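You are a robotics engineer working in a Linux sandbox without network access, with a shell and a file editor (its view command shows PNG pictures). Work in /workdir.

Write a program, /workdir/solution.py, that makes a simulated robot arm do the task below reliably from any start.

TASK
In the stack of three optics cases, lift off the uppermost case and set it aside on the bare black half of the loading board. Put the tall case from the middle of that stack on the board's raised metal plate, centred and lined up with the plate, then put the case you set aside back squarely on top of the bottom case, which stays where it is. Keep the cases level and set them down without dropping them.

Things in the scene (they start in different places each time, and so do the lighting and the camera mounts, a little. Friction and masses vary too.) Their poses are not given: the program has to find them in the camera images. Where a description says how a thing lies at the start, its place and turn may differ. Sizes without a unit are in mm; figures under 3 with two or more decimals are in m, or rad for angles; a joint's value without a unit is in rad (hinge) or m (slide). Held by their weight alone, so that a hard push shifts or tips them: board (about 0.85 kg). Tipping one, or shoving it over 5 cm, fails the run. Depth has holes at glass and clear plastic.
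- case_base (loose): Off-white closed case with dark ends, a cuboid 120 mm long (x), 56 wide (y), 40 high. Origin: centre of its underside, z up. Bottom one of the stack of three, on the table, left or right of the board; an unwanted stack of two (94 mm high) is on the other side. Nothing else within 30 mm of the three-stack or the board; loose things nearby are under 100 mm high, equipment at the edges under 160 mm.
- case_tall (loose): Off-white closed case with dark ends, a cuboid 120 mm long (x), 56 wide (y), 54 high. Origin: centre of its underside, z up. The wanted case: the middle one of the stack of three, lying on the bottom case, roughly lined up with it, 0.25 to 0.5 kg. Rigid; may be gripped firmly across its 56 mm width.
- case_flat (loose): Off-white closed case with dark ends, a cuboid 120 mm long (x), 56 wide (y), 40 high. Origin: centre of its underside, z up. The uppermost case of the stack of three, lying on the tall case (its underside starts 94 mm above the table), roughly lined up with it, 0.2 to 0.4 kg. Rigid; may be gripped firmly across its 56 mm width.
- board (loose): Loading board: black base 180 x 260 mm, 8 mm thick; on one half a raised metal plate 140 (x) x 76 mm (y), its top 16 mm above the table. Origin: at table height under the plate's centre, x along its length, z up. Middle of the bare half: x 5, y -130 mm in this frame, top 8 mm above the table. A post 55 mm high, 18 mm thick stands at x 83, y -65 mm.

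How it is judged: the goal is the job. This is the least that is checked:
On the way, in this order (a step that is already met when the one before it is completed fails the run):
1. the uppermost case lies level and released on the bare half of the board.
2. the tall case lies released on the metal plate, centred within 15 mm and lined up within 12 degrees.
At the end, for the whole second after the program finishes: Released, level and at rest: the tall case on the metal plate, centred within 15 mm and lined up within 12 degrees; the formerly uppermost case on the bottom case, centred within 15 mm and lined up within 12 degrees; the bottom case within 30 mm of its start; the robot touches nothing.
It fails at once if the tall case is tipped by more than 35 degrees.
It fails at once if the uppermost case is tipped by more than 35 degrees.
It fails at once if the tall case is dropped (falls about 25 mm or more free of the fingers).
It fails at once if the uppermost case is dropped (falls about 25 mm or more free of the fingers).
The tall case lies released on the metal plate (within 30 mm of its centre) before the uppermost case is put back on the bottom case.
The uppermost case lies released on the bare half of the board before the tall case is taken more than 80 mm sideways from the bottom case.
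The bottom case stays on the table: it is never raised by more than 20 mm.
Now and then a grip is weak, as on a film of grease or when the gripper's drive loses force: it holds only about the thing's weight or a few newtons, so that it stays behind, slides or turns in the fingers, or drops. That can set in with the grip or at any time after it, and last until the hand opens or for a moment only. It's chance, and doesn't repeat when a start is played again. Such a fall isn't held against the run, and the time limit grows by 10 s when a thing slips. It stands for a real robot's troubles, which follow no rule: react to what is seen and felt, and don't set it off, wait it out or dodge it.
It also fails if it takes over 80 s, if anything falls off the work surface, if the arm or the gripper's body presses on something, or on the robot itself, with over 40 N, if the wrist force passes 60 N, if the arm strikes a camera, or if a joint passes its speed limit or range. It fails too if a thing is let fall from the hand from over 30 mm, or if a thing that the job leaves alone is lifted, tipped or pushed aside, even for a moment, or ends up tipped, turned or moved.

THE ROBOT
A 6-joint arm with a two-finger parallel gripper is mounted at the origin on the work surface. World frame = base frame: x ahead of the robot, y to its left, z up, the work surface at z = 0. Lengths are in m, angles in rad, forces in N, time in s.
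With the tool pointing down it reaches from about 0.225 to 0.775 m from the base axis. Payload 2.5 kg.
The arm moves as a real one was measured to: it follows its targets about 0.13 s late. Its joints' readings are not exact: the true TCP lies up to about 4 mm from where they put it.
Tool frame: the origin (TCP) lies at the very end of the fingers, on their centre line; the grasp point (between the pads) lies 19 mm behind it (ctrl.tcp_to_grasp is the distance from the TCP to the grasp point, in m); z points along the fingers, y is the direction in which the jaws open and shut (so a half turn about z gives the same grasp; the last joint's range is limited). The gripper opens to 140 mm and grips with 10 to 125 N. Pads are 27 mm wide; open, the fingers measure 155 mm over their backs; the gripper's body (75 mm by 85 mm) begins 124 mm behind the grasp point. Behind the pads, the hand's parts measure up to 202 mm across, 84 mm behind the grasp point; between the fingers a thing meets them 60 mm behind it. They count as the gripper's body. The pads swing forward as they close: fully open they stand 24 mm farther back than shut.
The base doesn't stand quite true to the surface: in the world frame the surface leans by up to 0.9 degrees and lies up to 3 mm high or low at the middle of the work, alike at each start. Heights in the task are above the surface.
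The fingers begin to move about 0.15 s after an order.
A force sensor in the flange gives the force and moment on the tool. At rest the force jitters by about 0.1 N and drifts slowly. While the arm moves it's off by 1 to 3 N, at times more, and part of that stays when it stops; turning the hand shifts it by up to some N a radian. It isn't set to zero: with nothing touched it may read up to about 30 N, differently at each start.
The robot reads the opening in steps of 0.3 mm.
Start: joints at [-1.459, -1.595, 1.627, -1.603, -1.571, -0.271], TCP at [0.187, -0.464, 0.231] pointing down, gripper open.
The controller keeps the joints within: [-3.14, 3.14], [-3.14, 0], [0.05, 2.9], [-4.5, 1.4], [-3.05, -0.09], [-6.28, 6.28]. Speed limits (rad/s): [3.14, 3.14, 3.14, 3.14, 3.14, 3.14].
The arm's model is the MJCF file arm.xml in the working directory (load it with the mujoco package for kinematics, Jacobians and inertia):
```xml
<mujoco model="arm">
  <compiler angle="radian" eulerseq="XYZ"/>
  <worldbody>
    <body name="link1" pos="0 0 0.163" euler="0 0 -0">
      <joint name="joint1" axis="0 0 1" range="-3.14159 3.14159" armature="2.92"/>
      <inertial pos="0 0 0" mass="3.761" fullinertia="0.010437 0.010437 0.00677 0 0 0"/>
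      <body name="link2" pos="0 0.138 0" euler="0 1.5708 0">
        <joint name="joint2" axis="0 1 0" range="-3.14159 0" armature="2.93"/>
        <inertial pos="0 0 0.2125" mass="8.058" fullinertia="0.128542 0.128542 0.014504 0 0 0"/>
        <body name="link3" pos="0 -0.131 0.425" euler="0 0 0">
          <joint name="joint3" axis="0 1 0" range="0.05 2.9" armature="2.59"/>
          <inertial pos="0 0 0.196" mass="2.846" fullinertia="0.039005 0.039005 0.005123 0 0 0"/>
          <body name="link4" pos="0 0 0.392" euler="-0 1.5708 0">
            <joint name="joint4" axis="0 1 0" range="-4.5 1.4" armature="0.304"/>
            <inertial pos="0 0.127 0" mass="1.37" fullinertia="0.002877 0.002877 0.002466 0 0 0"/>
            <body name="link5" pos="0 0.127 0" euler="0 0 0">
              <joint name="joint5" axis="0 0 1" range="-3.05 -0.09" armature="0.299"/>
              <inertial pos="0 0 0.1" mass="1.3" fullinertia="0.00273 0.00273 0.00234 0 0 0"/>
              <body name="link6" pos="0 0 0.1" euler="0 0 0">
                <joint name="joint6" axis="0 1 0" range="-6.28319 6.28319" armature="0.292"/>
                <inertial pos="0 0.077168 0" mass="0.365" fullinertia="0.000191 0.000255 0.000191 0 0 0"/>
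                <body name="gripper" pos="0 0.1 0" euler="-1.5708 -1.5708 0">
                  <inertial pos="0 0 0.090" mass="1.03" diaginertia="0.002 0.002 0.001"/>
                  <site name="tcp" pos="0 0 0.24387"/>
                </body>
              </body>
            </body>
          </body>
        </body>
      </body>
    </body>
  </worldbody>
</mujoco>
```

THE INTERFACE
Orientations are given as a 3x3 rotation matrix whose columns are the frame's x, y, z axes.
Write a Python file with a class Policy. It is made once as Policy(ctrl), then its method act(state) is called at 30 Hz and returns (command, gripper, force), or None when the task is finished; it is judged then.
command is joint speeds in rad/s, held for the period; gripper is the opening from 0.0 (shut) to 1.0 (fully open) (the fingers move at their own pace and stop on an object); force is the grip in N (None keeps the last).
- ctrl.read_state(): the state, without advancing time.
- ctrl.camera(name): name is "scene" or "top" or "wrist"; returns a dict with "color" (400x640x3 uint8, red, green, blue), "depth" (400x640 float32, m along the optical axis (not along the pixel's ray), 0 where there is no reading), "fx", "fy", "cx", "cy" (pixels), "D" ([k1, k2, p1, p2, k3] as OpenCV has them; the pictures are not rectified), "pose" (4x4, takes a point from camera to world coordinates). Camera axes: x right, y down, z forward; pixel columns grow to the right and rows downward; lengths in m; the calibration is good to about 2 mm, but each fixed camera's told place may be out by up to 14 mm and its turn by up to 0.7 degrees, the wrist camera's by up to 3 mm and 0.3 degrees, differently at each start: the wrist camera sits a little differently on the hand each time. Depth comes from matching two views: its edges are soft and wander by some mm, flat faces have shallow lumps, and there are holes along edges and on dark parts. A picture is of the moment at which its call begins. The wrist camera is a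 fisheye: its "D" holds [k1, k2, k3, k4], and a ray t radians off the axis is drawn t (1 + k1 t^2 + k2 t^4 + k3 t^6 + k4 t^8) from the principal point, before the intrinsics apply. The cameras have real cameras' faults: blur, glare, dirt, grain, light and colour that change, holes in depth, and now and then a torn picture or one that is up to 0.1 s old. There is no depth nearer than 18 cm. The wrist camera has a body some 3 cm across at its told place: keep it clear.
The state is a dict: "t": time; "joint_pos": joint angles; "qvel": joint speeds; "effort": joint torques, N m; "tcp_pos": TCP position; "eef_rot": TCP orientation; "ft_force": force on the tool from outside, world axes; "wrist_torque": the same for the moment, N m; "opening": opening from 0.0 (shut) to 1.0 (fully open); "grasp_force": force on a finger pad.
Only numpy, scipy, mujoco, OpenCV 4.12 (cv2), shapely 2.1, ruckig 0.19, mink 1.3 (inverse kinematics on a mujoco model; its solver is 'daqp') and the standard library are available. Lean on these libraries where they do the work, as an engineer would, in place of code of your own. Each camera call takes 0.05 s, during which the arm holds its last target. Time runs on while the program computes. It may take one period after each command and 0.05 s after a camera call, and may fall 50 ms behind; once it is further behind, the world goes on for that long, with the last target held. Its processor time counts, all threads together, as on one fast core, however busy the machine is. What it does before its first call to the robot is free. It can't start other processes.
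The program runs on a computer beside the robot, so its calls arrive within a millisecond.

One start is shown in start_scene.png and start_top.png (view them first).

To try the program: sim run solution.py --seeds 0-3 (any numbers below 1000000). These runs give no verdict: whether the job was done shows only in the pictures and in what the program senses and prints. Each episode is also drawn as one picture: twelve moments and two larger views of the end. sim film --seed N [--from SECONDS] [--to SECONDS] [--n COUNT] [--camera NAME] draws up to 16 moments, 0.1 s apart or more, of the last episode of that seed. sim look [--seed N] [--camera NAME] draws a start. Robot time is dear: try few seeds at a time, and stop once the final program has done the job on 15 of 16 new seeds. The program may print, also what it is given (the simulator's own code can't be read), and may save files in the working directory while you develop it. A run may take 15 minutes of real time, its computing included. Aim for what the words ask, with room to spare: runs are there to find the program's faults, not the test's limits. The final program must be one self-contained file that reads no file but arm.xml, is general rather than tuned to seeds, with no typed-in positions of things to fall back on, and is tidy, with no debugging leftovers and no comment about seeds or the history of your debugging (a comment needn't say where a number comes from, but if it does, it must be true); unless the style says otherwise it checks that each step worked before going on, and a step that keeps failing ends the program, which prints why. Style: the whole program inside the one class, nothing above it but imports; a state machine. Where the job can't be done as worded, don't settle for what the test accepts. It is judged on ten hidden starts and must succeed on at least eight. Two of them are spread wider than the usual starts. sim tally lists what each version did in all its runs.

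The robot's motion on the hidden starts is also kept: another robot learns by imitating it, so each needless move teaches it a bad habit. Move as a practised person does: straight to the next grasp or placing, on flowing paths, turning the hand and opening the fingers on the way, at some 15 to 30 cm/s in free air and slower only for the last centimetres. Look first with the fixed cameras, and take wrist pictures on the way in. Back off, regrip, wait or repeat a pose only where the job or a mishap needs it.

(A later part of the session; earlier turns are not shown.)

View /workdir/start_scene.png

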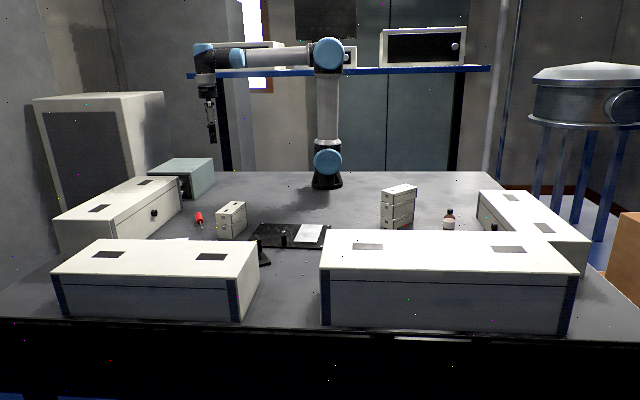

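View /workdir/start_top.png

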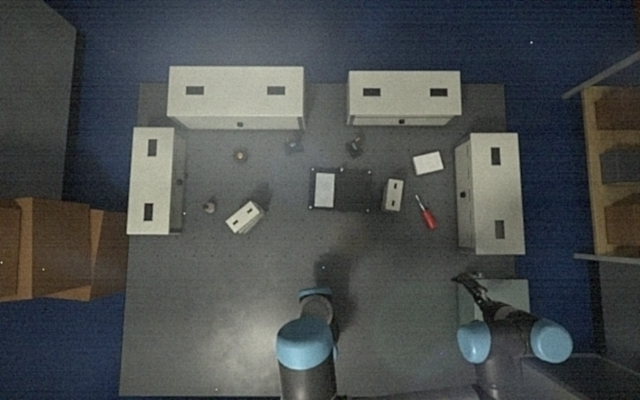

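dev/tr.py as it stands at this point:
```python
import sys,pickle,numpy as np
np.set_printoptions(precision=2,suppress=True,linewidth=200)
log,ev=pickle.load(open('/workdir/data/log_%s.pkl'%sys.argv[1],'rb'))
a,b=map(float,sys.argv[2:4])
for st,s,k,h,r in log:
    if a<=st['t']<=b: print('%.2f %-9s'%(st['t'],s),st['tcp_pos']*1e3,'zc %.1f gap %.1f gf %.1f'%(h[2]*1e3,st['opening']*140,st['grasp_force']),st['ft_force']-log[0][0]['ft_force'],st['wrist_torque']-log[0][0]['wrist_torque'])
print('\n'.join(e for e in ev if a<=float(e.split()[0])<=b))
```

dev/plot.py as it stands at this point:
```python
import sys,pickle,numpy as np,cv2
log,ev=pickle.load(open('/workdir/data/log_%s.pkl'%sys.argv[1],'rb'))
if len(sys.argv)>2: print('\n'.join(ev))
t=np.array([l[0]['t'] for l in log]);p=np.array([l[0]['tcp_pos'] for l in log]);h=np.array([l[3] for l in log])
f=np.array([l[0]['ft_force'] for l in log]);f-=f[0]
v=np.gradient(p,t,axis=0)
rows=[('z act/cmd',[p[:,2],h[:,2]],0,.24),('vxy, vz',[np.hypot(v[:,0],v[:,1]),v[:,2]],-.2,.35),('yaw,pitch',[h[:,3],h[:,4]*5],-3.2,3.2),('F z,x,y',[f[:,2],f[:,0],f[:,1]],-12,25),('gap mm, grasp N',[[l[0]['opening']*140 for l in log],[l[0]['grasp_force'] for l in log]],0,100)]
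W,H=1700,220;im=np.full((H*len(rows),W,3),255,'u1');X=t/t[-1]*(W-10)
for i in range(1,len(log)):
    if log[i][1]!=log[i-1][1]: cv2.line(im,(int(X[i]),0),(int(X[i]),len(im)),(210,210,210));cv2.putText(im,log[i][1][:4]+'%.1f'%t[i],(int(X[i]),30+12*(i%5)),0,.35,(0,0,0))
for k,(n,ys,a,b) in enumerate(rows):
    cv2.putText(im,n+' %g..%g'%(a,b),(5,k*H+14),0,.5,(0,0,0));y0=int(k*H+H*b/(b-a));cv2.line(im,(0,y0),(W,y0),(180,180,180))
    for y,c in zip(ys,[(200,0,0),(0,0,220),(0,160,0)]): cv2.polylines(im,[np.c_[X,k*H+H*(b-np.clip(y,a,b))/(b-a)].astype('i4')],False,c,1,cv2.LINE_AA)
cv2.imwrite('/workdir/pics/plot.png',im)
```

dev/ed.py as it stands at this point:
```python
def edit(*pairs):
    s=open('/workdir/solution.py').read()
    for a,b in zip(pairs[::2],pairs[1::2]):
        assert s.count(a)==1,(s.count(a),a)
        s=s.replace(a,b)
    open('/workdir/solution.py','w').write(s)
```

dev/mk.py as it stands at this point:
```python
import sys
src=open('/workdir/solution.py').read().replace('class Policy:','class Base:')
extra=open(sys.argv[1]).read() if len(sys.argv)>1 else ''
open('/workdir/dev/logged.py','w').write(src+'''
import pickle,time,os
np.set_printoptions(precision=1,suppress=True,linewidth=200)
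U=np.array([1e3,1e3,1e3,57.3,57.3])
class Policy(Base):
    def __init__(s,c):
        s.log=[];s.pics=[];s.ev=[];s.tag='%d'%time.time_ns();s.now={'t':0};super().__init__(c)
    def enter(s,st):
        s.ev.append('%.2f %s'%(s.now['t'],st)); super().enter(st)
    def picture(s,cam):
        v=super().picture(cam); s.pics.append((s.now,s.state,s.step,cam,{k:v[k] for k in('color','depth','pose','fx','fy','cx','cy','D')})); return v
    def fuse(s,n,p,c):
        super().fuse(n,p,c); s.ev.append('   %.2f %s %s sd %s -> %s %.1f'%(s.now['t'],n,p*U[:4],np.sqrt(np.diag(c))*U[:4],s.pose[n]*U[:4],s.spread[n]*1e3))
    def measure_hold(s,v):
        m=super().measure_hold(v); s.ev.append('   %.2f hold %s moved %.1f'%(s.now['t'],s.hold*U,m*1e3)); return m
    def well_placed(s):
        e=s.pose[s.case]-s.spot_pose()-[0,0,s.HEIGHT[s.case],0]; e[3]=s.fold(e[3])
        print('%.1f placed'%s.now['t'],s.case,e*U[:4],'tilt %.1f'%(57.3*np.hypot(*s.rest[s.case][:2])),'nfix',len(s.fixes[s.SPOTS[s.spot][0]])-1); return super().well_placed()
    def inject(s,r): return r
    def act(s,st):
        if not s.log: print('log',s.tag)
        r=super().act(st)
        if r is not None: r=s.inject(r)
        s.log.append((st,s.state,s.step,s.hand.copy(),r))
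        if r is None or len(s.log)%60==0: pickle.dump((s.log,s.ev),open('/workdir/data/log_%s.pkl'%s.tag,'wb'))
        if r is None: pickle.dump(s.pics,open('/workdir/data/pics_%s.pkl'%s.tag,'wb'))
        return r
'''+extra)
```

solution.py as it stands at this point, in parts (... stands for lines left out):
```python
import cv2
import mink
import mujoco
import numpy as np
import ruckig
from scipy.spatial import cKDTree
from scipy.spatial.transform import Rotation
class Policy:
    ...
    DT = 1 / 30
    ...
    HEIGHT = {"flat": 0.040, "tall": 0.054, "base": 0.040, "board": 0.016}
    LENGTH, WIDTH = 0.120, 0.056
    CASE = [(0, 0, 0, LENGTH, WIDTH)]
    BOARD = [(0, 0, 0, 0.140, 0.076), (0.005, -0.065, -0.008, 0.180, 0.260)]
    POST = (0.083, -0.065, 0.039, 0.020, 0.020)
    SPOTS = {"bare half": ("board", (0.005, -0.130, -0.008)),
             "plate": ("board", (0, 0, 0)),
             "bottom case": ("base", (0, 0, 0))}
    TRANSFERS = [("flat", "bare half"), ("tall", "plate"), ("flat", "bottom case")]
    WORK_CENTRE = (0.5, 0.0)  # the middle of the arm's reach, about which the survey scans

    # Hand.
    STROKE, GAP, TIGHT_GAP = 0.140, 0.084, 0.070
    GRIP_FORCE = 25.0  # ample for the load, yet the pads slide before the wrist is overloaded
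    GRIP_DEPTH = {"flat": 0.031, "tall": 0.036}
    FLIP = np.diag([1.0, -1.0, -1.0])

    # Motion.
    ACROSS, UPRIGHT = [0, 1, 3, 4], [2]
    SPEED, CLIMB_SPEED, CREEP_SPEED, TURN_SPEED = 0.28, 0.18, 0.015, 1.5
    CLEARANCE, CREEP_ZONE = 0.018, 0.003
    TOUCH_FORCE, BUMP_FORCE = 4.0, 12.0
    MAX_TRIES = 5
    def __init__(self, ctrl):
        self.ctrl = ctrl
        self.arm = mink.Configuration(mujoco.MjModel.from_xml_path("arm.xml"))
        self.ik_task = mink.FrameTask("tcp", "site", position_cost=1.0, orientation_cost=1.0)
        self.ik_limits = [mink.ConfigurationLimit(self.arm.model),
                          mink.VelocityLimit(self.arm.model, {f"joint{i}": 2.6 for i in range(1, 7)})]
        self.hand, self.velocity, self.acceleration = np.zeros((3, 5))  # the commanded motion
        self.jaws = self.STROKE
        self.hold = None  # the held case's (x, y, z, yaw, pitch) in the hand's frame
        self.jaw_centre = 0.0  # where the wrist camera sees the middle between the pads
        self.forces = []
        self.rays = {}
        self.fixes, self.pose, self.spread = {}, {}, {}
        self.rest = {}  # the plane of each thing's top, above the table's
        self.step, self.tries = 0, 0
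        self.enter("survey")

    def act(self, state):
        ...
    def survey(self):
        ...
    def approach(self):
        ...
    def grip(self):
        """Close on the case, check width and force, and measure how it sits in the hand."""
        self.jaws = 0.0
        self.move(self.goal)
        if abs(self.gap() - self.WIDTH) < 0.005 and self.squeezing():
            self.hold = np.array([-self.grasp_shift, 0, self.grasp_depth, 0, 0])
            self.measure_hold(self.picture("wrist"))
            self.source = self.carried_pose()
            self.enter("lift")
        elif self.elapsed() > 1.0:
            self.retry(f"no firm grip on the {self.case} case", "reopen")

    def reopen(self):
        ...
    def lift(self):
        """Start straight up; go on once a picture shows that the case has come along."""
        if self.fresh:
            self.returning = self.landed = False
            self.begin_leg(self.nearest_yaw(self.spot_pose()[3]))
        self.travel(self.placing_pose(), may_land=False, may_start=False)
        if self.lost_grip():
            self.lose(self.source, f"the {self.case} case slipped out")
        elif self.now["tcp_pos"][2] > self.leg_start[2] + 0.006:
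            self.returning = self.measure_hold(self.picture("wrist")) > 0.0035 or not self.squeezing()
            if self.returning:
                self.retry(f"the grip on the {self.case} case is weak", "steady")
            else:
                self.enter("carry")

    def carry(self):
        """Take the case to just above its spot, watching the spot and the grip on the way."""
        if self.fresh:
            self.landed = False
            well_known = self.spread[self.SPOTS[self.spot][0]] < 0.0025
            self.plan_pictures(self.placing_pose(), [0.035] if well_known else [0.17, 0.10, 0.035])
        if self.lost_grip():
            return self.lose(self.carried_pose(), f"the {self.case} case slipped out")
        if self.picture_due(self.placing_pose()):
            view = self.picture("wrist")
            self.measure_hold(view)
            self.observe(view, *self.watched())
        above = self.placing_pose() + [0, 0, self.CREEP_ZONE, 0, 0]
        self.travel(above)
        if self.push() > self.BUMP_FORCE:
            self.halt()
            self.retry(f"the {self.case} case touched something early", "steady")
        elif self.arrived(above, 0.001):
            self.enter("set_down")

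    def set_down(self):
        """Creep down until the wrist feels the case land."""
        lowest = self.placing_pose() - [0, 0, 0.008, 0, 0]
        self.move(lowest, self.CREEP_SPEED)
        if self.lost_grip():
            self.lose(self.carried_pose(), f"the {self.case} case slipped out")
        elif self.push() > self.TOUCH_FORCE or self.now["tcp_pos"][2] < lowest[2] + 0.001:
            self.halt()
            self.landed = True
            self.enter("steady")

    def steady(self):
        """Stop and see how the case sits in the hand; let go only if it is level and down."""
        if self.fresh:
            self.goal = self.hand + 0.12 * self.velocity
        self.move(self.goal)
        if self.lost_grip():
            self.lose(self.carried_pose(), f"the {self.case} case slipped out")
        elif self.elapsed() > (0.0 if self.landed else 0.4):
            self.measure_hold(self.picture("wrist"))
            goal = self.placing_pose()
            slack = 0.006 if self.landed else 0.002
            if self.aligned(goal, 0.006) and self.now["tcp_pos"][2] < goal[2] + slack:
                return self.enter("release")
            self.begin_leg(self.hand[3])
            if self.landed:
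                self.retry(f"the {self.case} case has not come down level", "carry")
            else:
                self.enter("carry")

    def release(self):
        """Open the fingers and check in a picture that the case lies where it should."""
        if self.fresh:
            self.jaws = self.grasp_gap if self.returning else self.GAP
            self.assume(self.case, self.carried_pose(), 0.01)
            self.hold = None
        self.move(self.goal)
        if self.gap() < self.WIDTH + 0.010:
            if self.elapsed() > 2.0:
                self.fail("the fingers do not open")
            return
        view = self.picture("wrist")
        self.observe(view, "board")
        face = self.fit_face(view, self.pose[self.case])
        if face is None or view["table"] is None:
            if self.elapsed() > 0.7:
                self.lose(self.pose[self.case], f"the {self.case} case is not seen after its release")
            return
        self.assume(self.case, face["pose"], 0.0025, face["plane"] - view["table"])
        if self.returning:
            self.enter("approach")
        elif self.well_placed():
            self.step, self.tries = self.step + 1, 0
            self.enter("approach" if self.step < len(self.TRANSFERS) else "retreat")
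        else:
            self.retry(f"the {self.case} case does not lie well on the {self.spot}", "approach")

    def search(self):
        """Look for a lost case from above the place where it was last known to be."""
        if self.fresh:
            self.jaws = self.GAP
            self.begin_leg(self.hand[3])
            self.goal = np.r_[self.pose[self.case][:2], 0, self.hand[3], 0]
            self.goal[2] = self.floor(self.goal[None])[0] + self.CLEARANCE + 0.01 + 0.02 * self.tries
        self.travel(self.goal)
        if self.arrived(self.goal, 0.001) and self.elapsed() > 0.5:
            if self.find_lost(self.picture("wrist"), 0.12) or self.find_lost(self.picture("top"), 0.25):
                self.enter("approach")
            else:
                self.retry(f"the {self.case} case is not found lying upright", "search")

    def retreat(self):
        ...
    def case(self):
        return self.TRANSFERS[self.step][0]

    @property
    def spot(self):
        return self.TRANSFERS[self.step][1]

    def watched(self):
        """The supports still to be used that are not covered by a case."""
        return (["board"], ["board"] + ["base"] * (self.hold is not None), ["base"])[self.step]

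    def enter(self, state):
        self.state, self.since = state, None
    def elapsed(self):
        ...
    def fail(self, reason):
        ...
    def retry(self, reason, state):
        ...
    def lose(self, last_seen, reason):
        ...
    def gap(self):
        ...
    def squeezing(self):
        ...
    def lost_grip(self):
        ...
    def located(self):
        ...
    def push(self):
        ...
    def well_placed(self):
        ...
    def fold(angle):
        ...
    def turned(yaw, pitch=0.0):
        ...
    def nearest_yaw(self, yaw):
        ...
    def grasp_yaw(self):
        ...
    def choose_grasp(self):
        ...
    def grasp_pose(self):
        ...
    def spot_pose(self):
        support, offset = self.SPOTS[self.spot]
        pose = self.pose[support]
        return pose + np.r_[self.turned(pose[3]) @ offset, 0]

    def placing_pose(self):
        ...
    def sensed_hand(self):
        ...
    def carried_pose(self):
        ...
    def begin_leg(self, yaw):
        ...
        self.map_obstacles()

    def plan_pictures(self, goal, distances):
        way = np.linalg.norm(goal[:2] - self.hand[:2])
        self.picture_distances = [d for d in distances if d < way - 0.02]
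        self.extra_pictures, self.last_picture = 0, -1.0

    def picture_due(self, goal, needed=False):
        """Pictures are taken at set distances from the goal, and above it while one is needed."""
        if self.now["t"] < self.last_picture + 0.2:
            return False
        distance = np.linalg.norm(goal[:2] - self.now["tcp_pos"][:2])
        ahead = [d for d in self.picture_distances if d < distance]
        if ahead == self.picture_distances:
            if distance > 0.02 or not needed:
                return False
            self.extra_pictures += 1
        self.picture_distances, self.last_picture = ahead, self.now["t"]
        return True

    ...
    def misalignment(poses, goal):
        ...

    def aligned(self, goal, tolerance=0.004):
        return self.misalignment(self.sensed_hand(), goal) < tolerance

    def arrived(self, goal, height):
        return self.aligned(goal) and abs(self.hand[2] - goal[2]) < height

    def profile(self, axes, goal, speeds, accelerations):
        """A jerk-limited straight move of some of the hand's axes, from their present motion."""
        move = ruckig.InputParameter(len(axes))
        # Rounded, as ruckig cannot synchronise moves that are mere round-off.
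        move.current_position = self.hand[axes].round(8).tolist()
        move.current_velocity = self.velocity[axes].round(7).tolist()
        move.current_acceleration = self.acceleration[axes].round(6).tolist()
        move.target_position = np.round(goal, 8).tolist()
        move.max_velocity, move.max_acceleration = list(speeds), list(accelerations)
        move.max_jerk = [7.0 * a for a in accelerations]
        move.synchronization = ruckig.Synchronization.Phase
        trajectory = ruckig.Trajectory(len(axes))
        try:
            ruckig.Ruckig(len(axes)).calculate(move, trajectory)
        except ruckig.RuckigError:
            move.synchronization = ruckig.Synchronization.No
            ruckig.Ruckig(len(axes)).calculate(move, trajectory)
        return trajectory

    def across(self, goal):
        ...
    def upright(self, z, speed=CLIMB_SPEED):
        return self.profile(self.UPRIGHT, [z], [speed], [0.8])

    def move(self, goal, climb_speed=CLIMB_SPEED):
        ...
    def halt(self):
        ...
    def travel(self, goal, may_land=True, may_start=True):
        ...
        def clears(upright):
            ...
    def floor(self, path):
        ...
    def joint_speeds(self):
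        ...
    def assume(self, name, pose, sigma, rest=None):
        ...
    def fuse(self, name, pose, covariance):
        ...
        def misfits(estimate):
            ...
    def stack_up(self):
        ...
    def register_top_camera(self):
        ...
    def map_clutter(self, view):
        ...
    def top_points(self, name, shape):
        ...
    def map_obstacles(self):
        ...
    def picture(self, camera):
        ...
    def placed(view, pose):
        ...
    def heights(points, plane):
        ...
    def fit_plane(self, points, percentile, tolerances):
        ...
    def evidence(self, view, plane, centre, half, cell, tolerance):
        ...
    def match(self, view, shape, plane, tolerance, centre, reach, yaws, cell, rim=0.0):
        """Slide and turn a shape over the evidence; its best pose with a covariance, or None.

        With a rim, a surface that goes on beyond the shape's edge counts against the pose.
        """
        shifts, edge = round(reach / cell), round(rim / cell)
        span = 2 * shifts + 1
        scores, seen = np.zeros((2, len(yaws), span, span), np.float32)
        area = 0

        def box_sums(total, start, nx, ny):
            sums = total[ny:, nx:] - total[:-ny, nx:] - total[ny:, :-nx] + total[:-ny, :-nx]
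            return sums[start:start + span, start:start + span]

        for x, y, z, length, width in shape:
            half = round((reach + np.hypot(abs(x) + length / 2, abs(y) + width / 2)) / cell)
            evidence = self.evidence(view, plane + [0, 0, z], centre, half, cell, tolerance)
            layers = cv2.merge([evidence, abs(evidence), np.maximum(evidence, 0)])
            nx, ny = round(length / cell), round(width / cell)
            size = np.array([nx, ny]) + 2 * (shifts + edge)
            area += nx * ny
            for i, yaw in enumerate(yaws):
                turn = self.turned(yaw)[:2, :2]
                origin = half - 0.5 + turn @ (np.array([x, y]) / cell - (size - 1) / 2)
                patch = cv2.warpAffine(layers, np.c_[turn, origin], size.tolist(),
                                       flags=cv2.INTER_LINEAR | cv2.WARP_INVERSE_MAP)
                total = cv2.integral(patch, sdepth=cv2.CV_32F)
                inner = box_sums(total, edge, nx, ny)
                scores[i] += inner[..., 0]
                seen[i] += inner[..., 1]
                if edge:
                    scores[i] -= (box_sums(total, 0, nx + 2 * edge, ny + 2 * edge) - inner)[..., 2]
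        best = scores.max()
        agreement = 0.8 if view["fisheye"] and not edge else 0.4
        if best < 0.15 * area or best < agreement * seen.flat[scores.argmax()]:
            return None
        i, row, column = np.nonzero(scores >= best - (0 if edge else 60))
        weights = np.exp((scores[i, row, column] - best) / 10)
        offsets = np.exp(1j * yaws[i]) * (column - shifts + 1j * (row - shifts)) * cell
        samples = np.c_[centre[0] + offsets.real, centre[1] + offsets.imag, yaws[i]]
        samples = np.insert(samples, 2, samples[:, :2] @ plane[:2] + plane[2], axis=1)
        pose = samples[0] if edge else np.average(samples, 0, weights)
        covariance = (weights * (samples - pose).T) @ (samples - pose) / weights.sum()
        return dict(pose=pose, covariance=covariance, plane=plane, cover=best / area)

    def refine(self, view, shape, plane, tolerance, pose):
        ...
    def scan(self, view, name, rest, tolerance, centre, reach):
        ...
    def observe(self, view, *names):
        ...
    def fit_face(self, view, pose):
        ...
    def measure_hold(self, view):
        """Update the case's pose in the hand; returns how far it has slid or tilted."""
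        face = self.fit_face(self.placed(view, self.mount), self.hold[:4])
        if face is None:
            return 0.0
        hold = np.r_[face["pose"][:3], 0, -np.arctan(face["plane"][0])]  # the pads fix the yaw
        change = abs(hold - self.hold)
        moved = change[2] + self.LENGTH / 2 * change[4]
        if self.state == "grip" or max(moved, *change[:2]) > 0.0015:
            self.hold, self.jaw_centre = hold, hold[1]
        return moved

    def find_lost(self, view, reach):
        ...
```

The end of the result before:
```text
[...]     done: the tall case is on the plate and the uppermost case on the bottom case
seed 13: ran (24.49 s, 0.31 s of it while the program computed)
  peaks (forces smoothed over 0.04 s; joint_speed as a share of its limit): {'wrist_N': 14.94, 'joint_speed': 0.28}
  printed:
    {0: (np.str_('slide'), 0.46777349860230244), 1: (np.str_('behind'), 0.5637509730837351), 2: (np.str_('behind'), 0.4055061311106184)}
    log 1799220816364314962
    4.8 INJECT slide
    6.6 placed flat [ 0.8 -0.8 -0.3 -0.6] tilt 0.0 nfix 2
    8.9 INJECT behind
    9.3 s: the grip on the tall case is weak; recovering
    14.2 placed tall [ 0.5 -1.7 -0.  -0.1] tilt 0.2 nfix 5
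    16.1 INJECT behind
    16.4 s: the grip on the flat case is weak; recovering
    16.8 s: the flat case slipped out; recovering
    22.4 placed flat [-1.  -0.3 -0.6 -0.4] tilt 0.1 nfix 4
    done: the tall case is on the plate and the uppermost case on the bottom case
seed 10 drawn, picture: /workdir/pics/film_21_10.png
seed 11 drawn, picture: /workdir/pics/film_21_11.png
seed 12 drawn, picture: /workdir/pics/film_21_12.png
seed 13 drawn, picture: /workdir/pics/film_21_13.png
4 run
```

```bash
cd /workdir; rm -f data/pics_*; sim film --seed 11 --from 19.7 --to 21.4 --n 12 --camera wrist; python dev/tr.py 1799220816414672168 22.5 24.0; python dev/plot.py 1799220816406650463 v
```

View /workdir/pics/film_21_11.png

View /workdir/pics/plot.png

```text
picture: /workdir/pics/part_0_11.png
22.53 carry     [ 507.39 -218.81   71.77] zc 71.8 gap 55.1 gf 26.8 [-1.19 -2.34 -4.33] [-0.51  0.33 -0.04]
22.57 carry     [ 504.13 -223.34   71.78] zc 71.5 gap 55.1 gf 26.9 [ 0.48 -0.26 -4.41] [ 0.12 -0.07 -0.  ]
22.60 carry     [ 500.6  -228.25   71.76] zc 71.2 gap 55.1 gf 26.9 [ 0.19  1.61 -3.3 ] [ 0.2  -0.13 -0.01]
22.63 carry     [ 496.49 -233.92   71.67] zc 71.1 gap 55.1 gf 26.9 [ 0.18  0.26 -3.41] [ 0.14 -0.1  -0.02]
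22.67 carry     [ 491.88 -240.12   71.49] zc 71.1 gap 55.1 gf 26.9 [ 0.63  0.51 -3.92] [ 0.1  -0.09 -0.02]
22.70 carry     [ 486.94 -246.67   71.29] zc 71.1 gap 55.1 gf 26.9 [ 0.88 -0.53 -4.17] [ 0.08 -0.03 -0.01]
22.73 carry     [ 481.81 -253.44   71.1 ] zc 71.1 gap 55.1 gf 26.9 [ 1.49  0.74 -3.52] [ 0.06 -0.01 -0.01]
22.77 carry     [ 476.58 -260.34   70.99] zc 71.1 gap 57.1 gf 0.0 [ 1.68 -0.21 -0.89] [0.01 0.04 0.02]
22.85 carry     [ 464.62 -275.89   70.8 ] zc 71.1 gap 54.8 gf 27.1 [-2.33 -0.92 -2.69] [-0.33  0.29 -0.01]
22.88 carry     [ 461.34 -280.27   70.88] zc 71.1 gap 54.8 gf 27.2 [ 0.41  1.13 -3.81] [ 0.2  -0.12  0.  ]
22.92 carry     [ 457.71 -284.89   70.88] zc 70.9 gap 54.8 gf 27.2 [ 1.05  1.2  -3.94] [ 0.29 -0.18 -0.  ]
22.95 carry     [ 453.52 -290.14   70.87] zc 70.2 gap 54.8 gf 27.2 [ 1.23  0.53 -2.89] [ 0.21 -0.13  0.01]
22.98 carry     [ 448.89 -295.72   70.77] zc 68.9 gap 54.8 gf 27.2 [ 1.21  0.97 -2.96] [ 0.12 -0.06  0.01]
23.02 carry     [ 444.16 -301.42   70.65] zc 66.9 gap 54.8 gf 27.2 [ 0.31  0.62 -2.57] [ 0.06 -0.01  0.01]
23.05 carry     [ 439.48 -306.9    70.3 ] zc 64.4 gap 54.8 gf 27.2 [ 0.22  0.31 -2.03] [0.02 0.04 0.02]
23.13 carry     [ 429.71 -317.62   68.19] zc 61.5 gap 54.8 gf 27.2 [-1.57 -1.19 -2.63] [-0.14  0.26  0.02]
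23.17 carry     [ 427.28 -320.24   67.26] zc 58.5 gap 54.8 gf 27.2 [-0.04 -0.26 -2.2 ] [0.14 0.01 0.03]
23.20 carry     [ 425.1  -322.71   65.96] zc 55.6 gap 54.8 gf 27.2 [ 0.4  -0.06 -2.84] [ 0.12 -0.03  0.04]
23.23 carry     [ 422.99 -325.07   64.09] zc 52.9 gap 54.8 gf 27.2 [-0.89 -0.36 -1.98] [ 0.09 -0.01  0.04]
23.27 carry     [ 421.08 -327.11   61.77] zc 50.7 gap 54.8 gf 27.2 [-0.26 -0.66 -2.67] [0.07 0.02 0.04]
23.30 carry     [ 419.51 -328.77   59.2 ] zc 49.3 gap 54.8 gf 27.2 [ 0.14 -0.72 -2.19] [0.07 0.05 0.05]
23.33 carry     [ 418.3  -330.     56.59] zc 48.6 gap 54.8 gf 27.2 [-0.21 -1.76 -2.72] [0.09 0.04 0.05]
23.37 steady    [ 417.71 -331.03   54.53] zc 54.5 gap 54.8 gf 30.7 [-1.24  5.6  39.64] [1.8  0.54 0.04]
23.40 steady    [ 418.26 -332.72   54.37] zc 54.5 gap 54.8 gf 32.2 [-2.22  9.11 54.34] [3.04 0.95 0.06]
23.43 steady    [ 418.55 -333.36   54.61] zc 54.5 gap 54.8 gf 30.9 [-0.84  6.16 38.83] [2.11 0.41 0.06]
23.47 steady    [ 418.58 -333.07   54.84] zc 54.5 gap 54.8 gf 28.9 [ 1.92 -2.24 15.34] [-0.52 -0.76  0.06]
23.50 steady    [ 418.35 -332.64   54.92] zc 54.5 gap 54.8 gf 28.4 [ 0.87 -0.98  9.83] [-0.31 -0.62  0.02]
23.53 steady    [ 418.21 -332.23   54.98] zc 54.5 gap 54.8 gf 28.2 [ 0.43 -0.95  7.15] [-0.27 -0.53  0.02]
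23.57 steady    [ 418.12 -331.94   55.01] zc 54.5 gap 54.8 gf 28.1 [ 1.07 -1.01  5.96] [-0.27 -0.47  0.02]
23.60 steady    [ 418.08 -331.77   55.04] zc 54.5 gap 54.8 gf 28.0 [ 0.72 -0.84  5.11] [-0.28 -0.44  0.02]
23.63 steady    [ 418.06 -331.67   55.04] zc 54.5 gap 54.8 gf 28.0 [ 0.6  -0.94  5.06] [-0.29 -0.42  0.01]
23.67 steady    [ 418.05 -331.62   55.05] zc 54.5 gap 54.8 gf 28.0 [ 0.55 -1.02  4.6 ] [-0.3  -0.42  0.02]
23.70 steady    [ 418.06 -331.6    55.06] zc 54.5 gap 54.8 gf 28.0 [ 0.72 -0.74  4.37] [-0.31 -0.43  0.03]
23.73 steady    [ 418.06 -331.58   55.07] zc 54.5 gap 54.8 gf 28.0 [ 0.92 -0.61  4.52] [-0.31 -0.44  0.02]
23.77 steady    [ 418.06 -331.57   55.07] zc 54.5 gap 54.8 gf 28.0 [ 0.68 -1.04  4.39] [-0.31 -0.44  0.02]
23.80 release   [ 418.05 -331.56   55.07] zc 54.5 gap 54.8 gf 28.0 [ 0.57 -0.72  4.63] [-0.32 -0.43  0.01]
23.88 release   [ 418.05 -331.55   55.07] zc 54.5 gap 54.8 gf 28.0 [ 1.02 -1.12  4.37] [-0.34 -0.44  0.02]
23.92 release   [ 418.05 -331.56   55.08] zc 54.5 gap 54.8 gf 28.0 [ 0.8  -0.98  4.36] [-0.32 -0.44  0.02]
23.95 release   [ 418.05 -331.56   55.07] zc 54.5 gap 54.8 gf 28.0 [ 0.71 -1.34  4.37] [-0.33 -0.44  0.02]
23.98 release   [ 418.05 -331.56   55.08] zc 54.5 gap 54.8 gf 28.0 [ 0.87 -0.95  4.46] [-0.33 -0.44  0.02]
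   22.77 hold [ 0.2  3.  31.2  0.   0.4] moved 0.1
   22.77 base [ 418.7 -332.6   36.4   96.6] sd [4.4 4.2 2.1 1.7] -> [ 418.9 -331.9   36.3   96.6] 3.8
   23.05 hold [ 0.2  3.3 21.9  0.   0.7] moved 9.6
   23.05 base [ 419.6 -333.2   36.8   97.2] sd [3.4 3.5 1.4 2.2] -> [ 419.4 -332.4   36.6   96.8] 2.9
23.37 steady
   23.80 hold [ 0.2  3.3 21.9  0.   0.7] moved 0.5
23.80 release
   23.80 flat [ 421.3 -331.1   77.   -82.9] sd [10.  10.  10.   9.6] -> [ 421.3 -331.1   77.   -82.9] 10.0
0.00 survey
   0.00 flat [ 594.9 -175.6  125.9   98.9] sd [20.  20.  20.  19.1] -> [ 594.9 -175.6  125.9   98.9] 20.0
   0.00 board [454.1 199.9  11.6 352.4] sd [20.  20.  20.  19.1] -> [454.1 199.9  11.6 352.4] 20.0
   0.00 tall [ 594.9 -175.6   85.9   98.9] sd [8.  8.  8.  7.6] -> [ 594.9 -175.6   85.9   98.9] 8.0
   0.00 base [ 594.9 -175.6   31.9   98.9] sd [8.  8.  8.  7.6] -> [ 594.9 -175.6   31.9   98.9] 8.0
0.00 approach
   1.62 flat [ 600.1 -187.1  137.2   95.5] sd [7.  5.4 4.3 4.7] -> [ 599.9 -186.5  136.7   95.8] 7.1
   2.11 flat [ 601.6 -185.2  136.3   94.4] sd [6.8 4.2 2.8 5.2] -> [ 600.6 -185.7  136.4   95.2] 5.0
   2.49 flat [ 598.4 -183.9  135.6   98.7] sd [4.4 3.4 1.8 1.8] -> [ 598.4 -184.7  135.9   98.1] 3.6
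   2.49 board [457.6 190.7  21.5 352.4] sd [7.  7.  7.  6.7] -> [457.6 190.7  21.5 352.4] 7.0
   2.49 tall [ 598.4 -184.7   95.9   98.1] sd [8.  8.  8.  7.6] -> [ 598.4 -184.7   95.9   98.1] 8.0
   2.49 base [ 598.4 -184.7   41.9   98.1] sd [8.  8.  8.  7.6] -> [ 598.4 -184.7   41.9   98.1] 8.0
3.14 grip
   3.44 hold [-1.5  2.4 29.3  0.   0.3] moved 2.1
3.44 lift
   3.79 hold [-1.3  1.9 23.1  0.   0.4] moved 6.3
3.79 steady
   4.21 hold [-2.   2.   1.4  0.   0.5] moved 21.8
4.21 release
   4.21 flat [ 600.2 -182.4  135.   -81.9] sd [10.  10.  10.   9.6] -> [ 600.2 -182.4  135.   -81.9] 10.0
   4.62 flat [ 600.6 -182.5  134.7  -83.4] sd [2.5 2.5 2.5 2.4] -> [ 600.6 -182.5  134.7  -83.4] 2.5
4.62 approach
5.11 grip
   5.41 hold [ 0.1  2.1 30.5  0.   0.4] moved 1.0
5.41 lift
   5.76 hold [ 0.1  2.1 30.5  0.   0.4] moved 0.1
5.76 carry
   6.61 hold [ 0.1  2.1 30.5  0.   0.4] moved 0.1
   6.92 hold [ 0.1  2.1 30.5  0.   0.4] moved 0.1
   7.24 hold [ 0.1  2.1 30.5  0.   0.4] moved 0.1
7.53 set_down
8.36 steady
   8.39 hold [ 0.1  2.1 30.5  0.   0.4] moved 0.7
8.39 release
   8.39 flat [445.7  61.2  50.7  -7.6] sd [10.  10.  10.   9.6] -> [445.7  61.2  50.7  -7.6] 10.0
   8.68 board [451.7 191.5  20.2 352.4] sd [2.7 2.7 2.7 1.5] -> [452.4 191.4  20.4 352.4] 2.5
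   8.68 flat [445.7  61.4  51.1  -8. ] sd [2.5 2.5 2.5 2.4] -> [445.7  61.4  51.1  -8. ] 2.5
8.68 approach
   9.46 tall [ 596.9 -176.2   93.9   96.2] sd [4.6 7.1 5.4 2.9] -> [ 596.7 -179.7   95.4   96. ] 5.4
   9.46 board [452.4 191.1  20.4 352.4] sd [6.3 4.2 4.6 2. ] -> [452.3 191.3  20.4 352.4] 2.3
   9.94 tall [ 598.5 -177.5   94.8   96.4] sd [2.8 7.1 2.7 2.5] -> [ 597.9 -178.6   94.8   96.2] 4.1
   10.29 tall [ 599.6 -178.5   95.    96.5] sd [2.6 5.3 1.8 2.1] -> [ 598.8 -178.1   94.9   96.4] 3.1
10.94 grip
   11.24 hold [ 2.1  1.8 35.2  0.   0.3] moved 1.1
11.24 lift
   11.59 hold [ 2.2  2.1 28.7  0.   0.3] moved 6.6
11.59 steady
   12.01 hold [ 2.2  2.1 28.7  0.   0.3] moved 0.0
12.01 carry
   12.09 tall [ 599.3 -180.3  130.7  -83.6] sd [20.  20.  20.  19.1] -> [ 599.3 -180.3  130.7  -83.6] 20.0
   12.09 board [452.3 191.3  20.4 352.4] sd [6.  6.  6.  5.7] -> [452.3 191.3  20.4 352.4] 6.0
   12.09 base [ 598.4 -184.7   41.9   98.1] sd [8.  8.  8.  7.6] -> [ 598.4 -184.7   41.9   98.1] 8.0
12.09 search
   13.19 tall [ 594.8 -181.    94.9   97.5] sd [10.  10.  10.   9.6] -> [ 594.8 -181.    94.9   97.5] 10.0
13.19 approach
   13.19 tall [ 594.8 -180.6   95.    97.9] sd [1.2 1.6 2.2 1.5] -> [ 594.8 -180.6   95.    97.9] 1.6
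14.36 grip
   14.66 hold [ 0.3  0.9 35.4  0.   0.5] moved 1.2
14.66 lift
   15.01 hold [ 0.3  0.9 35.4  0.   0.5] moved 0.1
15.01 carry
   16.29 hold [ 0.7  1.9 30.7  0.   0.4] moved 4.8
   16.29 base [ 598.2 -178.5   40.3   96.8] sd [4.6 7.7 4.  2.8] -> [ 597.7 -181.3   40.6   96.7] 5.7
   16.61 hold [ 0.7  1.9 30.7  0.   0.4] moved 0.1
   16.93 hold [ 0.7  1.9 30.7  0.   0.4] moved 0.1
   16.93 board [452.1 192.9  19.5 352.4] sd [2.5 3.4 1.4 1.2] -> [452.3 192.5  19.6 352.3] 3.3
17.48 set_down
18.14 steady
   18.18 hold [ 0.7  1.9 30.7  0.   0.4] moved 0.0
18.18 release
   18.18 tall [452.4 192.5  72.9  -7.7] sd [10.  10.  10.   9.6] -> [452.4 192.5  72.9  -7.7] 10.0
   18.46 board [450.4 192.8  19.2 352.3] sd [1.1 1.1 1.  0.6] -> [450.8 192.9  19.3 352.4] 1.0
   18.46 tall [452.  192.8  73.4  -9.1] sd [2.5 2.5 2.5 2.4] -> [452.  192.8  73.4  -9.1] 2.5
18.46 approach
   19.48 flat [445.4  61.7  50.7  -6.8] sd [2.1 4.9 1.7 1.8] -> [445.5  61.5  50.8  -7.2] 2.2
20.06 grip
   20.36 hold [ 0.   0.6 30.5  0.   0.6] moved 1.1
20.36 lift
   20.71 hold [ 0.   0.6 30.5  0.   0.6] moved 0.1
20.71 carry
   21.56 hold [ 0.   0.6 30.5  0.   0.6] moved 0.1
   21.56 base [ 597.9 -179.    40.4   96.4] sd [3.3 7.6 3.1 2.5] -> [ 597.8 -180.4   40.5   96.4] 4.5
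   21.88 hold [ 0.   0.6 30.5  0.   0.6] moved 0.1
   21.88 base [ 599.5 -178.9   40.9   96.4] sd [2.5 6.2 2.2 2.5] -> [ 598.8 -179.4   40.7   96.5] 3.5
   22.19 hold [ 0.   0.6 30.5  0.   0.6] moved 0.1
   22.19 base [ 599.3 -179.7   40.9   97.5] sd [3.1 4.  1.4 3.8] -> [ 599.1 -179.3   40.8   96.7] 2.6
22.34 steady
   22.51 flat [ 586.8 -174.5  106.7  -81.2] sd [20.  20.  20.  19.1] -> [ 586.8 -174.5  106.7  -81.2] 20.0
   22.51 board [450.8 192.9  19.3 352.4] sd [6.  6.  6.  5.7] -> [450.8 192.9  19.3 352.4] 6.0
   22.51 base [ 599.1 -179.3   40.8   96.7] sd [6.  6.  6.  5.7] -> [ 599.1 -179.3   40.8   96.7] 6.0
22.51 search
   23.41 flat [ 610.5 -167.6   80.9  101.7] sd [10.  10.  10.   9.6] -> [ 610.5 -167.6   80.9  101.7] 10.0
23.41 approach
   23.76 flat [ 610.7 -167.7   80.7  101.1] sd [1.8 1.7 2.6 1.5] -> [ 610.7 -167.7   80.7  101.1] 1.8
   23.76 base [ 600.8 -179.9   41.    97.3] sd [1.8 1.7 2.6 1.6] -> [ 600.7 -179.9   41.1   97.3] 1.8
24.48 grip
   24.77 hold [-1.7  2.4 30.4  0.   0.3] moved 0.9
24.77 lift
   25.12 hold [-1.7  2.4 30.4  0.   0.3] moved 0.1
25.12 carry
25.71 set_down
26.18 steady
   26.21 hold [-1.7  2.4 30.4  0.   0.3] moved 0.3
26.21 release
   26.21 flat [ 600.7 -179.9   80.5  -82.8] sd [10.  10.  10.   9.6] -> [ 600.7 -179.9   80.5  -82.8] 10.0
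   26.49 flat [ 599.5 -180.6   80.6  -83.1] sd [2.5 2.5 2.5 2.4] -> [ 599.5 -180.6   80.6  -83.1] 2.5
26.49 retreat
27.34 done
```

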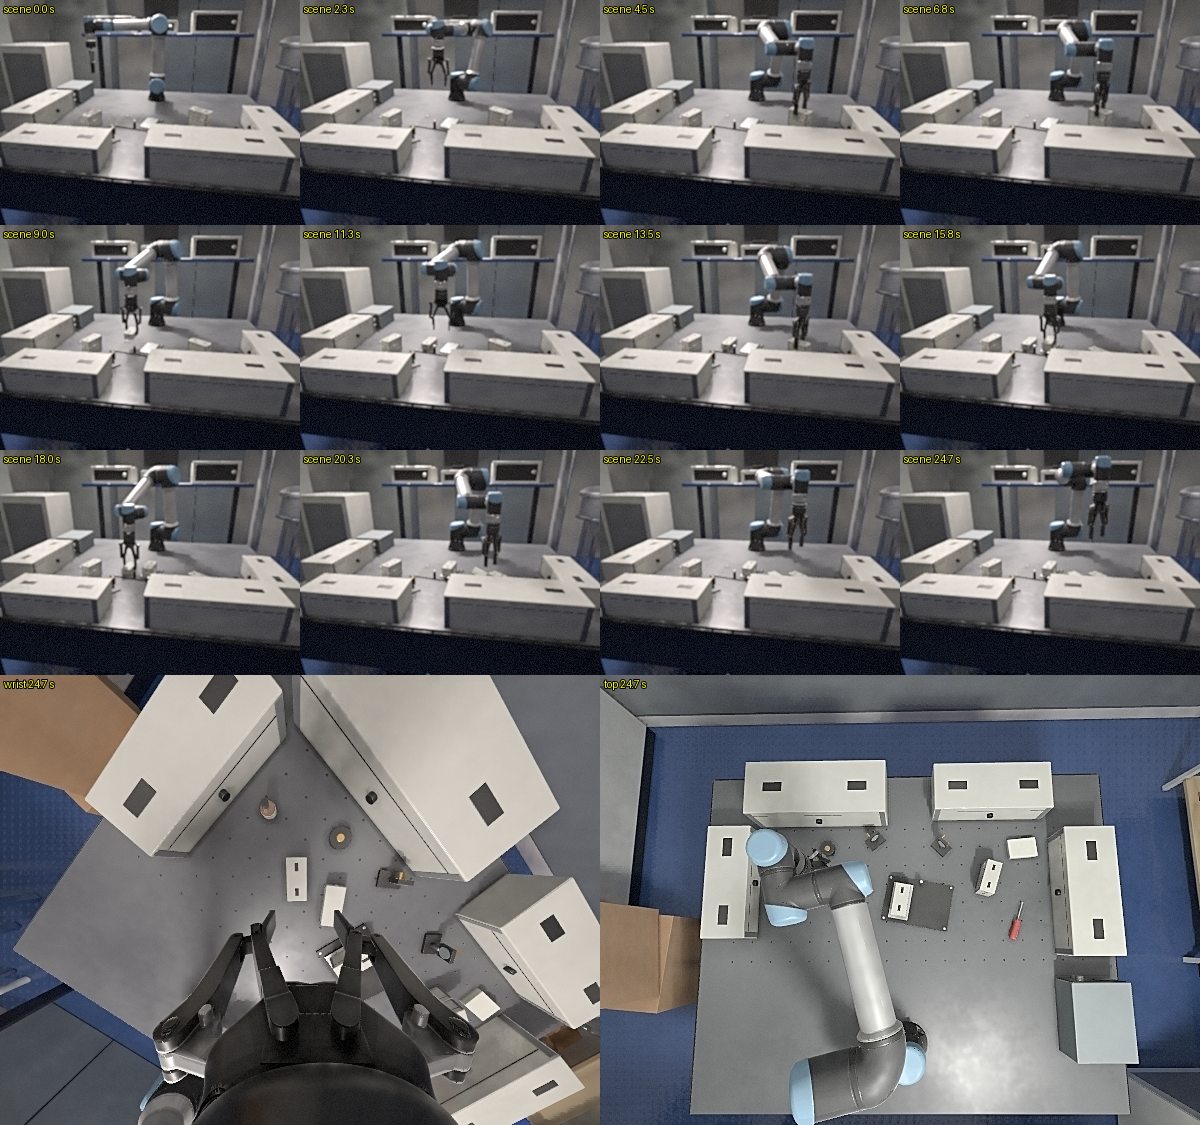

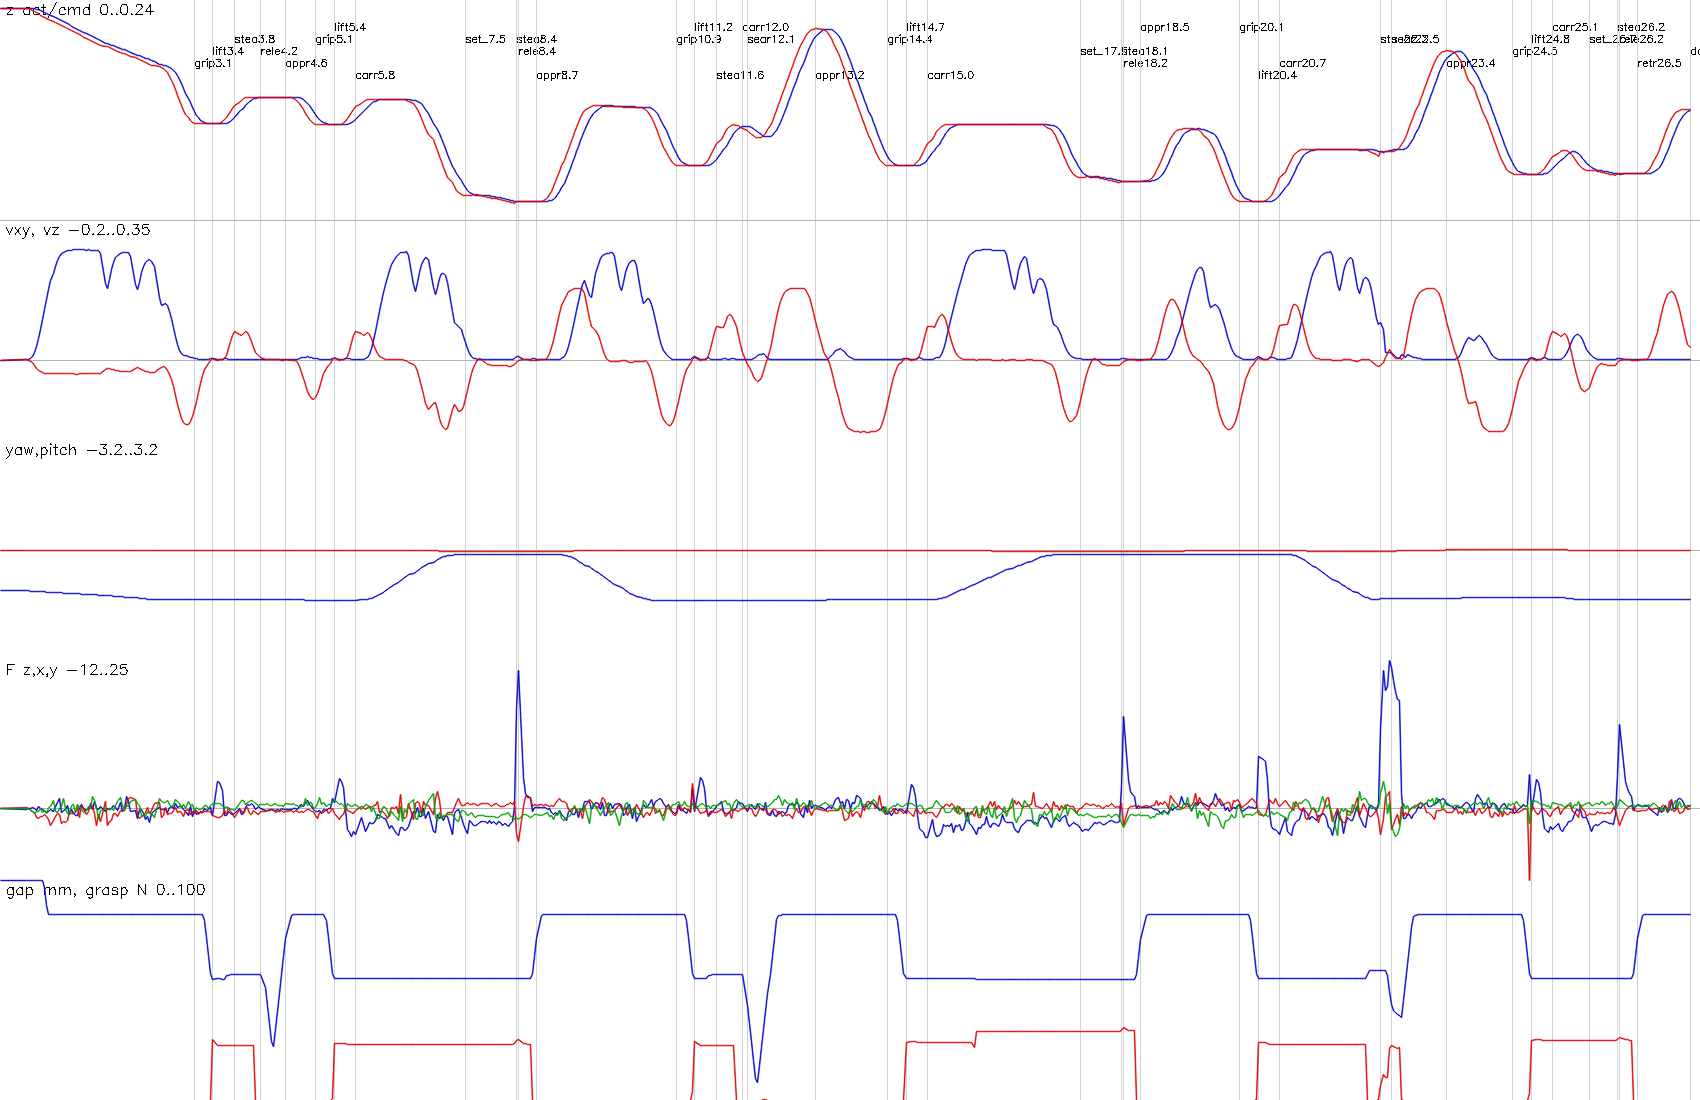

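```bash
cd /workdir; cat > /tmp/e3.py <<'E'
import sys; sys.path.insert(0,'/workdir/dev')
from ed import edit
edit(
'GRIP_FORCE = 25.0','GRIP_FORCE = 19.0',
'''    def profile(self, axes, goal, speeds, accelerations):''','''    def profile(self, axes, goal, speeds, accelerations, ramp=0.14):''',
'[7.0 * a for a in accelerations]','[a / ramp for a in accelerations]',
'''        return self.profile(self.UPRIGHT, [z], [speed], [0.8])
''','''        """A gentle move to a height; a sharp one if the gentle one would run past it."""
        gentle = self.profile(self.UPRIGHT, [z], [speed], [0.8])
        heights = np.array([gentle.at_time(t)[0][0] for t in np.linspace(0, gentle.duration, 12)])
        overrun = np.max((heights - z) * np.sign(self.velocity[2]))
        if overrun > 0.001 and (z - self.hand[2]) * self.velocity[2] > -1e-3:
            return self.profile(self.UPRIGHT, [z], [speed], [2.5], ramp=0.03)
        return gentle
''',
'self.goal = self.hand + 0.12 * self.velocity','self.goal = self.hand + 0.04 * self.velocity',
'''            self.measure_hold(self.picture("wrist"))
            self.source''','''            view = self.picture("wrist")
            self.measure_hold(view)
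            self.observe(view, "board")
            self.source''',
'''        if self.picture_due(self.placing_pose()):
''','''        grip_stirred = abs(self.now["grasp_force"] - self.grip_felt) > 0.8 or not self.squeezing()
        if self.picture_due(self.placing_pose(), urgent=grip_stirred):
''',
'''        above = self.placing_pose() + [0, 0, self.CREEP_ZONE, 0, 0]
''','''        above = self.placing_pose() + [0, 0, max(self.CREEP_ZONE, self.spread[self.support]), 0, 0]
''',
'self.spread[self.SPOTS[self.spot][0]] < 0.0025','self.spread[self.support] < 0.0025',
'''    def watched(self):''','''    @property
    def support(self):
        return self.SPOTS[self.spot][0]

    def watched(self):''',
'''        support, offset = self.SPOTS[self.spot]
        pose = self.pose[support]
        return pose + np.r_[self.turned(pose[3]) @ offset, 0]''','''        pose = self.pose[self.support]
        return pose + np.r_[self.turned(pose[3]) @ self.SPOTS[self.spot][1], 0]''',
'- [0, 0, 0.008, 0, 0]','- [0, 0, 0.012, 0, 0]',
'''    def picture_due(self, goal, needed=False):
        """Pictures are taken at set distances from the goal, and above it while one is needed."""
        if self.now["t"] < self.last_picture + 0.2:
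            return False
''','''    def picture_due(self, goal, needed=False, urgent=False):
        """Pictures are taken at set distances from the goal, above it if needed, anywhere if urgent."""
        if self.now["t"] < self.last_picture + (0.14 if urgent else 0.2):
            return False
''',
'if ahead == self.picture_distances:','if ahead == self.picture_distances and not urgent:',
'''        face = self.fit_face(self.placed(view, self.mount), self.hold[:4])
''','''        self.grip_felt = self.now["grasp_force"]
        face = self.fit_face(self.placed(view, self.mount), self.hold[:4])
''',
'if best < 0.15 * area or','if best < (0.15 if edge else 0.08) * area or',
'+ self.CLEARANCE + 0.01 + 0.02 * self.tries','+ self.CLEARANCE + 0.04 * self.searches',
'''            else:
                self.retry(f"the {self.case} case is not found lying upright", "search")
''','''            elif self.searches < 2:
                self.searches += 1
                self.enter("search")
            else:
                self.fail(f"the {self.case} case is not found lying upright")
''',
'''        self.hold = None
        self.retry(reason, "search")
''','''        self.hold, self.searches = None, 0
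        self.retry(reason, "search")

    def slipped_out(self):
        """The fingers have shut on nothing, so the case is somewhere below their tips."""
        pose = self.carried_pose()
        pose[2] = self.now["tcp_pos"][2]
        self.lose(pose, f"the {self.case} case slipped out")
''',
'self.lose(self.source, f"the {self.case} case slipped out")','self.slipped_out()',
)
s=open('/workdir/solution.py').read()
s=s.replace('self.lose(self.carried_pose(), f"the {self.case} case slipped out")','self.slipped_out()')
open('/workdir/solution.py','w').write(s)
s=open('/workdir/dev/mk.py').read()
s=s.replace("{k:v[k] for k in('color','depth','pose','fx','fy','cx','cy','D')}","{k:v[k].astype('f2') if k=='depth' else v[k] for k in('depth','pose','fx','fy','cx','cy','D')}").replace("pickle.dump(s.pics,","pickle.dump(s.pics[:60],")
open('/workdir/dev/mk.py','w').write(s)
E
python /tmp/e3.py; (echo "SALT=1;KINDS=['behind','drop','drop','slide','slide']"; cat dev/inj.py) > /tmp/inj.py; python dev/mk.py /tmp/inj.py; sim run dev/logged.py --seeds 10,12,14,15
```

```text
seed 10: ran (22.69 s, 0.26 s of it while the program computed)
  peaks (forces smoothed over 0.04 s; joint_speed as a share of its limit): {'wrist_N': 29.32, 'joint_speed': 0.27}
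  printed:
    {0: (np.str_('behind'), 0.730084668521608), 1: (np.str_('slide'), 0.3448456035508146), 2: (np.str_('slide'), 0.5073254391742468)}
    log 1799220925030257766
    2.5 INJECT behind
    2.8 s: the grip on the flat case is weak; recovering
    7.4 placed flat [ 0.1 -0.7 -1.4 -0.4] tilt 0.0 nfix 4
    11.7 INJECT slide
    14.1 placed tall [ 0.5  0.1  0.2 -1.4] tilt 0.4 nfix 7
    17.4 INJECT slide
    20.6 placed flat [-0.8 -0.   1.3  0.1] tilt 0.1 nfix 6
    done: the tall case is on the plate and the uppermost case on the bottom case
seed 12: stopped at 22.66 s: the force at the wrist passed 60 N (22.66 s, 0.25 s of it while the program computed)
  peaks (forces smoothed over 0.04 s; joint_speed as a share of its limit): {'wrist_N': 66.2, 'joint_speed': 0.33}
  printed:
    {0: (np.str_('drop'), 0.3439908705350615), 1: (np.str_('slide'), 0.7372750291652366), 2: (np.str_('behind'), 0.7403280550102287)}
    log 1799220925031714247
    4.4 INJECT drop
    5.0 s: the flat case slipped out; recovering
    10.8 placed flat [ 0.7 -1.2 -1.5 -0.3] tilt 0.0 nfix 5
    15.0 INJECT slide
    18.7 placed tall [ 0.5 -0.6 -0.5 -0.2] tilt 0.1 nfix 10
    20.6 INJECT behind
    20.9 s: the grip on the flat case is weak; recovering
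seed 14: stopped at 6.85 s: the force at the wrist passed 60 N (6.85 s, 0.27 s of it while the program computed)
  peaks (forces smoothed over 0.04 s; joint_speed as a share of its limit): {'wrist_N': 63.35, 'joint_speed': 0.43}
  printed:
    {0: (np.str_('drop'), 0.6938005692211291), 1: (np.str_('slide'), 0.7613707737654762), 2: (np.str_('drop'), 0.7099643703180377)}
    log 1799220925149623472
    6.0 INJECT drop
    6.6 s: the flat case slipped out; recovering
seed 15: ran (37.27 s, 0.27 s of it while the program computed)
  peaks (forces smoothed over 0.04 s; joint_speed as a share of its limit): {'wrist_N': 21.64, 'joint_speed': 0.82}
  printed:
    {0: (np.str_('drop'), 0.4864311859069109), 1: (np.str_('slide'), 0.6920462975335151), 2: (np.str_('slide'), 0.7654485092423173)}
    log 1799220925080882402
    6.0 INJECT drop
    6.6 s: the flat case slipped out; recovering
    10.2 s: the grip on the flat case is weak; recovering
    12.4 s: the grip on the flat case is weak; recovering
    17.4 placed flat [-0.1  1.4 -0.8  0.4] tilt 0.1 nfix 9
    21.5 INJECT slide
    27.0 placed tall [-0.5  1.  -0.3 -0.4] tilt 0.1 nfix 14
    30.6 INJECT slide
    35.2 placed flat [ 1.2  0.1 -0.4 -0.5] tilt 0.1 nfix 6
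    done: the tall case is on the plate and the uppermost case on the bottom case
seed 10 drawn, picture: /workdir/pics/film_25_10.png
seed 12 drawn, picture: /workdir/pics/film_25_12.png
seed 14 drawn, picture: /workdir/pics/film_25_14.png
seed 15 drawn, picture: /workdir/pics/film_25_15.png
4 run
```

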